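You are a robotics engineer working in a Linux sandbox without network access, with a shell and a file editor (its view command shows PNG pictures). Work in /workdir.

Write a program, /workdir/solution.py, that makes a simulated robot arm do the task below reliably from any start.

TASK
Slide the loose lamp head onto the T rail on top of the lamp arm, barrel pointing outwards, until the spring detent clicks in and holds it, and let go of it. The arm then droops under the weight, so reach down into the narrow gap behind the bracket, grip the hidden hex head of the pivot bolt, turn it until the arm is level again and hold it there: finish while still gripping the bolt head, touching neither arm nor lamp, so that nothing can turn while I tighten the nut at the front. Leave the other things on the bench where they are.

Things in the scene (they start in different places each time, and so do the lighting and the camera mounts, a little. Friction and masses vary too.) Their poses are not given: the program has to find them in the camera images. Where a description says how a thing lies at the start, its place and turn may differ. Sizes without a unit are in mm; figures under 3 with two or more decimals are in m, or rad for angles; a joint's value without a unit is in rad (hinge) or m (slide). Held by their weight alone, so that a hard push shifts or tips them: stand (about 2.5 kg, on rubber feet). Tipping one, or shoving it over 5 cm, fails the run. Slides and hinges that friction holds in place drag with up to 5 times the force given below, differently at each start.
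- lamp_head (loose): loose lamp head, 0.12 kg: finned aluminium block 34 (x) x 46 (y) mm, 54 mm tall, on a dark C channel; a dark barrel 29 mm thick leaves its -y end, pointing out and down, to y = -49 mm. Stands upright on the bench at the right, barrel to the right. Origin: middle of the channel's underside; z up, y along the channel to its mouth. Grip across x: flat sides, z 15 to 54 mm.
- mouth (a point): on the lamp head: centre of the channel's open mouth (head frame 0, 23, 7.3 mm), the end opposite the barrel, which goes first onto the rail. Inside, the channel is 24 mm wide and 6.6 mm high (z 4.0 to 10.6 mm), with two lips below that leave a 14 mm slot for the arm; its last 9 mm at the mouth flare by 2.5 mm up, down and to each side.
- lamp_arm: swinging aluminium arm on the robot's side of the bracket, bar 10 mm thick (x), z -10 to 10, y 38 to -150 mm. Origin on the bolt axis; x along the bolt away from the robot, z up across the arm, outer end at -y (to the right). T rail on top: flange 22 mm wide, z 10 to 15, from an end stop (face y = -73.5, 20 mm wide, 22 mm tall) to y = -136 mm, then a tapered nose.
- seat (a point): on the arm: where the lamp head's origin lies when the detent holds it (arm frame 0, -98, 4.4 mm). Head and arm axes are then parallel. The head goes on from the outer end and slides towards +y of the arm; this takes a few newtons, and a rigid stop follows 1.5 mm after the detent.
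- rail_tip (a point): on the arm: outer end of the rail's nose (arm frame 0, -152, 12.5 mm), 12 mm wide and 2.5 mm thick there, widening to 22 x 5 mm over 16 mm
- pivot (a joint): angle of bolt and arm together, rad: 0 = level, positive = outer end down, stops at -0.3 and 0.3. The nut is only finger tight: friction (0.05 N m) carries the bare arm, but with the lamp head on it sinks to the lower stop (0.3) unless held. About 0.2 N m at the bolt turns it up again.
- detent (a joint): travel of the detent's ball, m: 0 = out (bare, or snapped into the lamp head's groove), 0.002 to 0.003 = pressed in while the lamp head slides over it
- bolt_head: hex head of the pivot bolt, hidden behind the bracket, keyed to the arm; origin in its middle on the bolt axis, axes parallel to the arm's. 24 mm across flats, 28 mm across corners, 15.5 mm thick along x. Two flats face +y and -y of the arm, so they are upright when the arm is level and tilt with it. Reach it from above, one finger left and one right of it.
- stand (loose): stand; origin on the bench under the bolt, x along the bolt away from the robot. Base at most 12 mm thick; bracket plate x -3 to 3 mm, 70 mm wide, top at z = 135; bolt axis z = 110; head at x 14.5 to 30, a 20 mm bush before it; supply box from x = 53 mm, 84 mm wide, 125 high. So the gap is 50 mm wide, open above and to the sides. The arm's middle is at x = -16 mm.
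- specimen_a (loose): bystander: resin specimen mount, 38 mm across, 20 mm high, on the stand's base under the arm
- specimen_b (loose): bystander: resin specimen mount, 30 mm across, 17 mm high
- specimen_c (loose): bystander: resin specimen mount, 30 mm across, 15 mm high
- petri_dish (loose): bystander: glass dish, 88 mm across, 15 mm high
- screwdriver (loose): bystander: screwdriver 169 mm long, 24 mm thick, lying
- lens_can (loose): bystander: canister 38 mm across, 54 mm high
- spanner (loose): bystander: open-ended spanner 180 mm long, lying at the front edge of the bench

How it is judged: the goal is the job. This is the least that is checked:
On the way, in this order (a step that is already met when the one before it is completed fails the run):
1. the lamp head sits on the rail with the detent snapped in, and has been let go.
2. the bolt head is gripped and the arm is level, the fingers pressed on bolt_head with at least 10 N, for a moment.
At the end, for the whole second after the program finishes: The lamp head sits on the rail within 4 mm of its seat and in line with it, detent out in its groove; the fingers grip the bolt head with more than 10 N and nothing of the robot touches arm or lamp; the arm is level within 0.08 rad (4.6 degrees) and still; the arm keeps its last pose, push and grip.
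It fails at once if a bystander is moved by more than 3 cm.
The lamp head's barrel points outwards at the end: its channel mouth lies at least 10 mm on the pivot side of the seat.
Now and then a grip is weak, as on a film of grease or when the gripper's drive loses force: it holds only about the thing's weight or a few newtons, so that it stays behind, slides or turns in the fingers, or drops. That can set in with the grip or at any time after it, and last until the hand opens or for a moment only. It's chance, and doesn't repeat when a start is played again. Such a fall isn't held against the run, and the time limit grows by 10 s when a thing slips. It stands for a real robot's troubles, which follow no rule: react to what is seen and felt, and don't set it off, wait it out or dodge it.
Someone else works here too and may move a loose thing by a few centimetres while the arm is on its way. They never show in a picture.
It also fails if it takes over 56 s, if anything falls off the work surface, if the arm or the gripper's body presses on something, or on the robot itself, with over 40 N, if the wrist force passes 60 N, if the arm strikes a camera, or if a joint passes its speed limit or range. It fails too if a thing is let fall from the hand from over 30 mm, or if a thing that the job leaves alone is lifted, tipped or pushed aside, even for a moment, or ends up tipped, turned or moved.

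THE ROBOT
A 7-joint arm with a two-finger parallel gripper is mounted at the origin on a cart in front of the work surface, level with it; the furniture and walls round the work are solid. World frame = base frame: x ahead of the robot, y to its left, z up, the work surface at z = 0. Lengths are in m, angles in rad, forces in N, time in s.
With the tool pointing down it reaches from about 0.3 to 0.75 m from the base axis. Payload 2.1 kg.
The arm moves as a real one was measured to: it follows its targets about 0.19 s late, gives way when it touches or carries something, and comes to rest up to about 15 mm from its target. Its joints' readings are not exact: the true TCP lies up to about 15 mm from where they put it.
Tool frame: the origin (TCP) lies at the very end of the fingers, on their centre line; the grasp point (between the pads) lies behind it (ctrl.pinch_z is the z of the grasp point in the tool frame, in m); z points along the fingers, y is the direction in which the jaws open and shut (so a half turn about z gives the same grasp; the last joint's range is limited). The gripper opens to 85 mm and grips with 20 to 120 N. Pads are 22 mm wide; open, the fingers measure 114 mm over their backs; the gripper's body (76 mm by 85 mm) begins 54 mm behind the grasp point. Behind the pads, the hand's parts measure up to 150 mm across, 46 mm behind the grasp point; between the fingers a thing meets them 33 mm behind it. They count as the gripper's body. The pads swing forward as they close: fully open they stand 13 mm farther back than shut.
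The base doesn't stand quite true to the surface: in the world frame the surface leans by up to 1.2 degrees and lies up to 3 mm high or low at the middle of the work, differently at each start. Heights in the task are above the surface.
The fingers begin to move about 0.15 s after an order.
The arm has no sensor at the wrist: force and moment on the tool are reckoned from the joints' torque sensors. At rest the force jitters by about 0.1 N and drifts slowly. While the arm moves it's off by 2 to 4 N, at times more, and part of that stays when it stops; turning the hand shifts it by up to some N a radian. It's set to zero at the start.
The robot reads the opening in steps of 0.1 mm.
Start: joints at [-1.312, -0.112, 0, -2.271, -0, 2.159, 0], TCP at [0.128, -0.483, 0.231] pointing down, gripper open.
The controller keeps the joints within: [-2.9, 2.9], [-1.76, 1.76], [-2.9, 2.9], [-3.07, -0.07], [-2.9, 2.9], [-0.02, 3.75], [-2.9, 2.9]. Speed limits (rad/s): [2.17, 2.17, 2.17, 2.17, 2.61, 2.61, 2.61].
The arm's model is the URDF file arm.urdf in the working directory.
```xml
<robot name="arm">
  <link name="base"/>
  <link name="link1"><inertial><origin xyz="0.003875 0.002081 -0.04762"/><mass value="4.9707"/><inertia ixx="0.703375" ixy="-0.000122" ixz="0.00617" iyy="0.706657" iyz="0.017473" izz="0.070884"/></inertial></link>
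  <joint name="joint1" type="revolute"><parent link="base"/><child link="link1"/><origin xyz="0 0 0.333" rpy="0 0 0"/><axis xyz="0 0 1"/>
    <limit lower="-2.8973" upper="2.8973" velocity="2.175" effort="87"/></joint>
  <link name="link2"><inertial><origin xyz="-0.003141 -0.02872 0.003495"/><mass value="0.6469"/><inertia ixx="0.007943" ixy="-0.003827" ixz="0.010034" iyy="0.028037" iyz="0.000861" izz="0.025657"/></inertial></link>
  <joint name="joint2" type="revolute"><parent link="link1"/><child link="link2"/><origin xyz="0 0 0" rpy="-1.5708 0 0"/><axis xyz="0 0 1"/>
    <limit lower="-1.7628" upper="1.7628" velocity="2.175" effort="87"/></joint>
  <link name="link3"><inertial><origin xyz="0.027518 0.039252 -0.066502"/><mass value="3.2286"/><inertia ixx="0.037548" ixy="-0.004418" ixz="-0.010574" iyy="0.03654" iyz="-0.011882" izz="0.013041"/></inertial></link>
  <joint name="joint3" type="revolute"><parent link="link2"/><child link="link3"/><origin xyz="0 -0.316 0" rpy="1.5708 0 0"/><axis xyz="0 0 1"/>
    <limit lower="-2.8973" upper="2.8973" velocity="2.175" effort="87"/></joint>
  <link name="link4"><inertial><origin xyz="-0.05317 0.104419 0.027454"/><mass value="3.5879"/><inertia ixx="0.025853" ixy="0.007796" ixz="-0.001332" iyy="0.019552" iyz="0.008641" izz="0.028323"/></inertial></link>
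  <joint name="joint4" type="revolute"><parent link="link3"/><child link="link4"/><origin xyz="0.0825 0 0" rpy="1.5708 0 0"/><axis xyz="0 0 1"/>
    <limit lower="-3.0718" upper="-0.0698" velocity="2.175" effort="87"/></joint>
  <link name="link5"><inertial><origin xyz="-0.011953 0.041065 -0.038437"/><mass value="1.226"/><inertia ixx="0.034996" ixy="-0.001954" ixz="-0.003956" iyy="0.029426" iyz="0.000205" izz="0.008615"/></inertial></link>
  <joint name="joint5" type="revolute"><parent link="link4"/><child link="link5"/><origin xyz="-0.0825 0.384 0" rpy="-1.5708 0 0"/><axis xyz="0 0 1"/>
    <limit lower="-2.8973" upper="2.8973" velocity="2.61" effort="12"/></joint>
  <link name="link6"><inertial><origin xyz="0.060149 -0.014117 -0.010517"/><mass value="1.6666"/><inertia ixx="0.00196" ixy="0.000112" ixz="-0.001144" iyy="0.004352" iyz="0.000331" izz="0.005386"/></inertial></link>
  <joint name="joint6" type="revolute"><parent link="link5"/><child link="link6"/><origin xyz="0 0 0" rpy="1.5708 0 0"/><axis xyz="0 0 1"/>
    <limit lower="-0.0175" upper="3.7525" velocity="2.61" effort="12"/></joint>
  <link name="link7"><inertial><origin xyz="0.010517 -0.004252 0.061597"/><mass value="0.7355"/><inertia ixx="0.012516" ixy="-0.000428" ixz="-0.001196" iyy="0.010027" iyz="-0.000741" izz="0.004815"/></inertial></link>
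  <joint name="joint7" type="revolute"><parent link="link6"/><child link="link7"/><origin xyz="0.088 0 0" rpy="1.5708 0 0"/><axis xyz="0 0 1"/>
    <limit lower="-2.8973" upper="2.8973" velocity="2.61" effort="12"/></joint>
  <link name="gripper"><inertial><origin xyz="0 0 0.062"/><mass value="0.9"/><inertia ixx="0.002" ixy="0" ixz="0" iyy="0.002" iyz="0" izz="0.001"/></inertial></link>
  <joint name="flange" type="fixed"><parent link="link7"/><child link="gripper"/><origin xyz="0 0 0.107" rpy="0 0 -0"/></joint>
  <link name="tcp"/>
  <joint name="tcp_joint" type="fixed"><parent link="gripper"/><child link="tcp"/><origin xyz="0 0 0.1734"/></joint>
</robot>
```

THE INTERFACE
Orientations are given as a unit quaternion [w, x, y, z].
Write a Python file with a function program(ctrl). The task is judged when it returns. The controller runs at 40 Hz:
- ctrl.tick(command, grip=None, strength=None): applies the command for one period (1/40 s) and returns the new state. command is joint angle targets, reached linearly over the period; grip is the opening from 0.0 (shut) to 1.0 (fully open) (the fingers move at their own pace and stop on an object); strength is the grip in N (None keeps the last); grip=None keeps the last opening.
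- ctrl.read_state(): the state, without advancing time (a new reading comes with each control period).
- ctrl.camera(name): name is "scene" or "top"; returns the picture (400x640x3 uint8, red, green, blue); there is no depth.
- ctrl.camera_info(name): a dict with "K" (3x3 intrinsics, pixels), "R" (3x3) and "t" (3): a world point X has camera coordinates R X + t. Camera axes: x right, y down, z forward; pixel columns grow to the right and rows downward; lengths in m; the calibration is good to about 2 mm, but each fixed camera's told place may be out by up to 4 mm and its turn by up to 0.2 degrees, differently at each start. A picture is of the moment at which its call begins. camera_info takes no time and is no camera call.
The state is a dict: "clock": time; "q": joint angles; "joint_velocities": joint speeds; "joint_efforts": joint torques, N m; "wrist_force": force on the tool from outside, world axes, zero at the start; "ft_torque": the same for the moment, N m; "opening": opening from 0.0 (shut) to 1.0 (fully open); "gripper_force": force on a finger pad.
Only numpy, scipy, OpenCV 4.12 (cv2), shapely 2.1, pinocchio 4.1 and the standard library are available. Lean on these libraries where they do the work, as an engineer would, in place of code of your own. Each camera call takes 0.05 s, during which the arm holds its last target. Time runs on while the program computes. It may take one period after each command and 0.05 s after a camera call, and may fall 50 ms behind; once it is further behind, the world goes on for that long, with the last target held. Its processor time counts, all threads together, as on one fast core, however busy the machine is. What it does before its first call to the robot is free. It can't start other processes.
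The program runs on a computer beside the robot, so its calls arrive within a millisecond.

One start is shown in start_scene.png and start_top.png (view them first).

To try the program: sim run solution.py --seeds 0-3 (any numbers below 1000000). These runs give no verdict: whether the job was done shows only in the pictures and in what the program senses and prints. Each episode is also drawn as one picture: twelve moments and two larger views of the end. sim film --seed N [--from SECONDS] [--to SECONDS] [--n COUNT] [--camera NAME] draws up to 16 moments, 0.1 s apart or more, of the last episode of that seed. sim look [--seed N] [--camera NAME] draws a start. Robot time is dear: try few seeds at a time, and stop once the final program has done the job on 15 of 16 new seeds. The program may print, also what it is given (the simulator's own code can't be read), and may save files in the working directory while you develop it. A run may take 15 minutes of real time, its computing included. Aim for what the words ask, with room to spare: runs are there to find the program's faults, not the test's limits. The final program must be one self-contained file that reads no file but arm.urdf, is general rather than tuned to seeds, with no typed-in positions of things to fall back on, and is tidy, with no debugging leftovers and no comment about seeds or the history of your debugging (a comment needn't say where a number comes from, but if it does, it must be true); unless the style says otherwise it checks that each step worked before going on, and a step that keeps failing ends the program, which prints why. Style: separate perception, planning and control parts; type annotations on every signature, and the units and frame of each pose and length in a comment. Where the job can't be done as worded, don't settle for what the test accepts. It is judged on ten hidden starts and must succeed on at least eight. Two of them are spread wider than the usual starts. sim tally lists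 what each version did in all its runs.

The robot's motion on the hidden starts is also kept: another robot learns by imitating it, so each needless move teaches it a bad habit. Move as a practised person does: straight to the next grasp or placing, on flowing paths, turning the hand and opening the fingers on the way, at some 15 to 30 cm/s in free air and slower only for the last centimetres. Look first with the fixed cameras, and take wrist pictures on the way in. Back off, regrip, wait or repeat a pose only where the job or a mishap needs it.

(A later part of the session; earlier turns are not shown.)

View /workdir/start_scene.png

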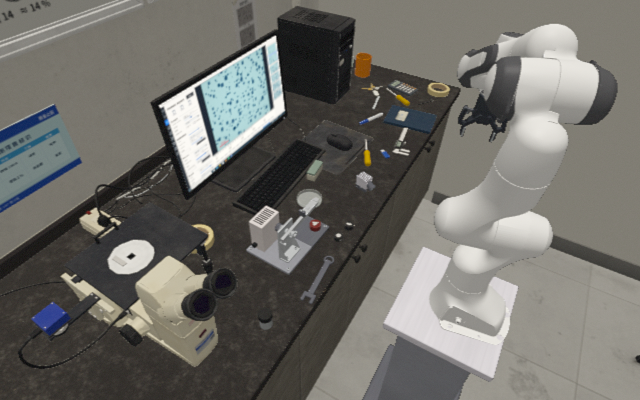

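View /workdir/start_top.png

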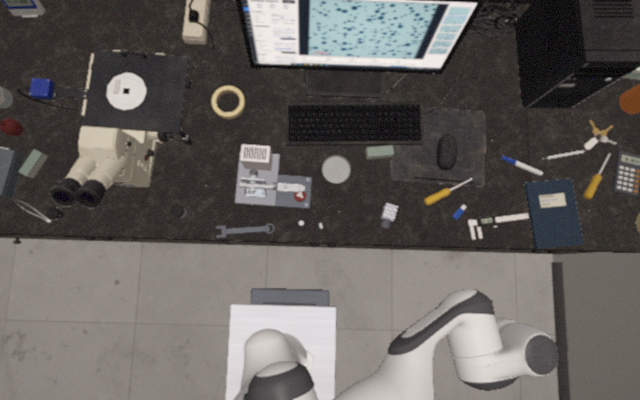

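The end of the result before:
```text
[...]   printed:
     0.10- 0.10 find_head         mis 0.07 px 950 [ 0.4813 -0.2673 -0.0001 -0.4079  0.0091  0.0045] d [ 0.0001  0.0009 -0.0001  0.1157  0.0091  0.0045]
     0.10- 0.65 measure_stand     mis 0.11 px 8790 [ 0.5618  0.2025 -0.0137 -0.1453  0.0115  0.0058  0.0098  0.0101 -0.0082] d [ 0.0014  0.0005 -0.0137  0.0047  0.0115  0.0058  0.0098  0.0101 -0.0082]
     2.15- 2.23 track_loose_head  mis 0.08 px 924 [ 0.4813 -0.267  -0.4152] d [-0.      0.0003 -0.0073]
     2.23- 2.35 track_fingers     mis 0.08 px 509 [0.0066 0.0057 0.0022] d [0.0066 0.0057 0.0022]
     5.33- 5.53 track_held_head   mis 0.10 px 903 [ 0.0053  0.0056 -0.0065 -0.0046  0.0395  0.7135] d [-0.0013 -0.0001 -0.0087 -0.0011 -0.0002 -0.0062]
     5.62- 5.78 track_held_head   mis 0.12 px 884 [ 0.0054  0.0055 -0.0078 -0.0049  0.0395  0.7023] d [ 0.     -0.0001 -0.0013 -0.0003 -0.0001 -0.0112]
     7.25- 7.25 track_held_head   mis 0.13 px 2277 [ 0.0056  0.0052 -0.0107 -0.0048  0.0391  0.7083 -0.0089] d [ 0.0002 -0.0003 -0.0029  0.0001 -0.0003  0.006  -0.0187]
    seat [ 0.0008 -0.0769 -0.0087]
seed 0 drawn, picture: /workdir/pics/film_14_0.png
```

View /tmp/a.png

View /tmp/b.png

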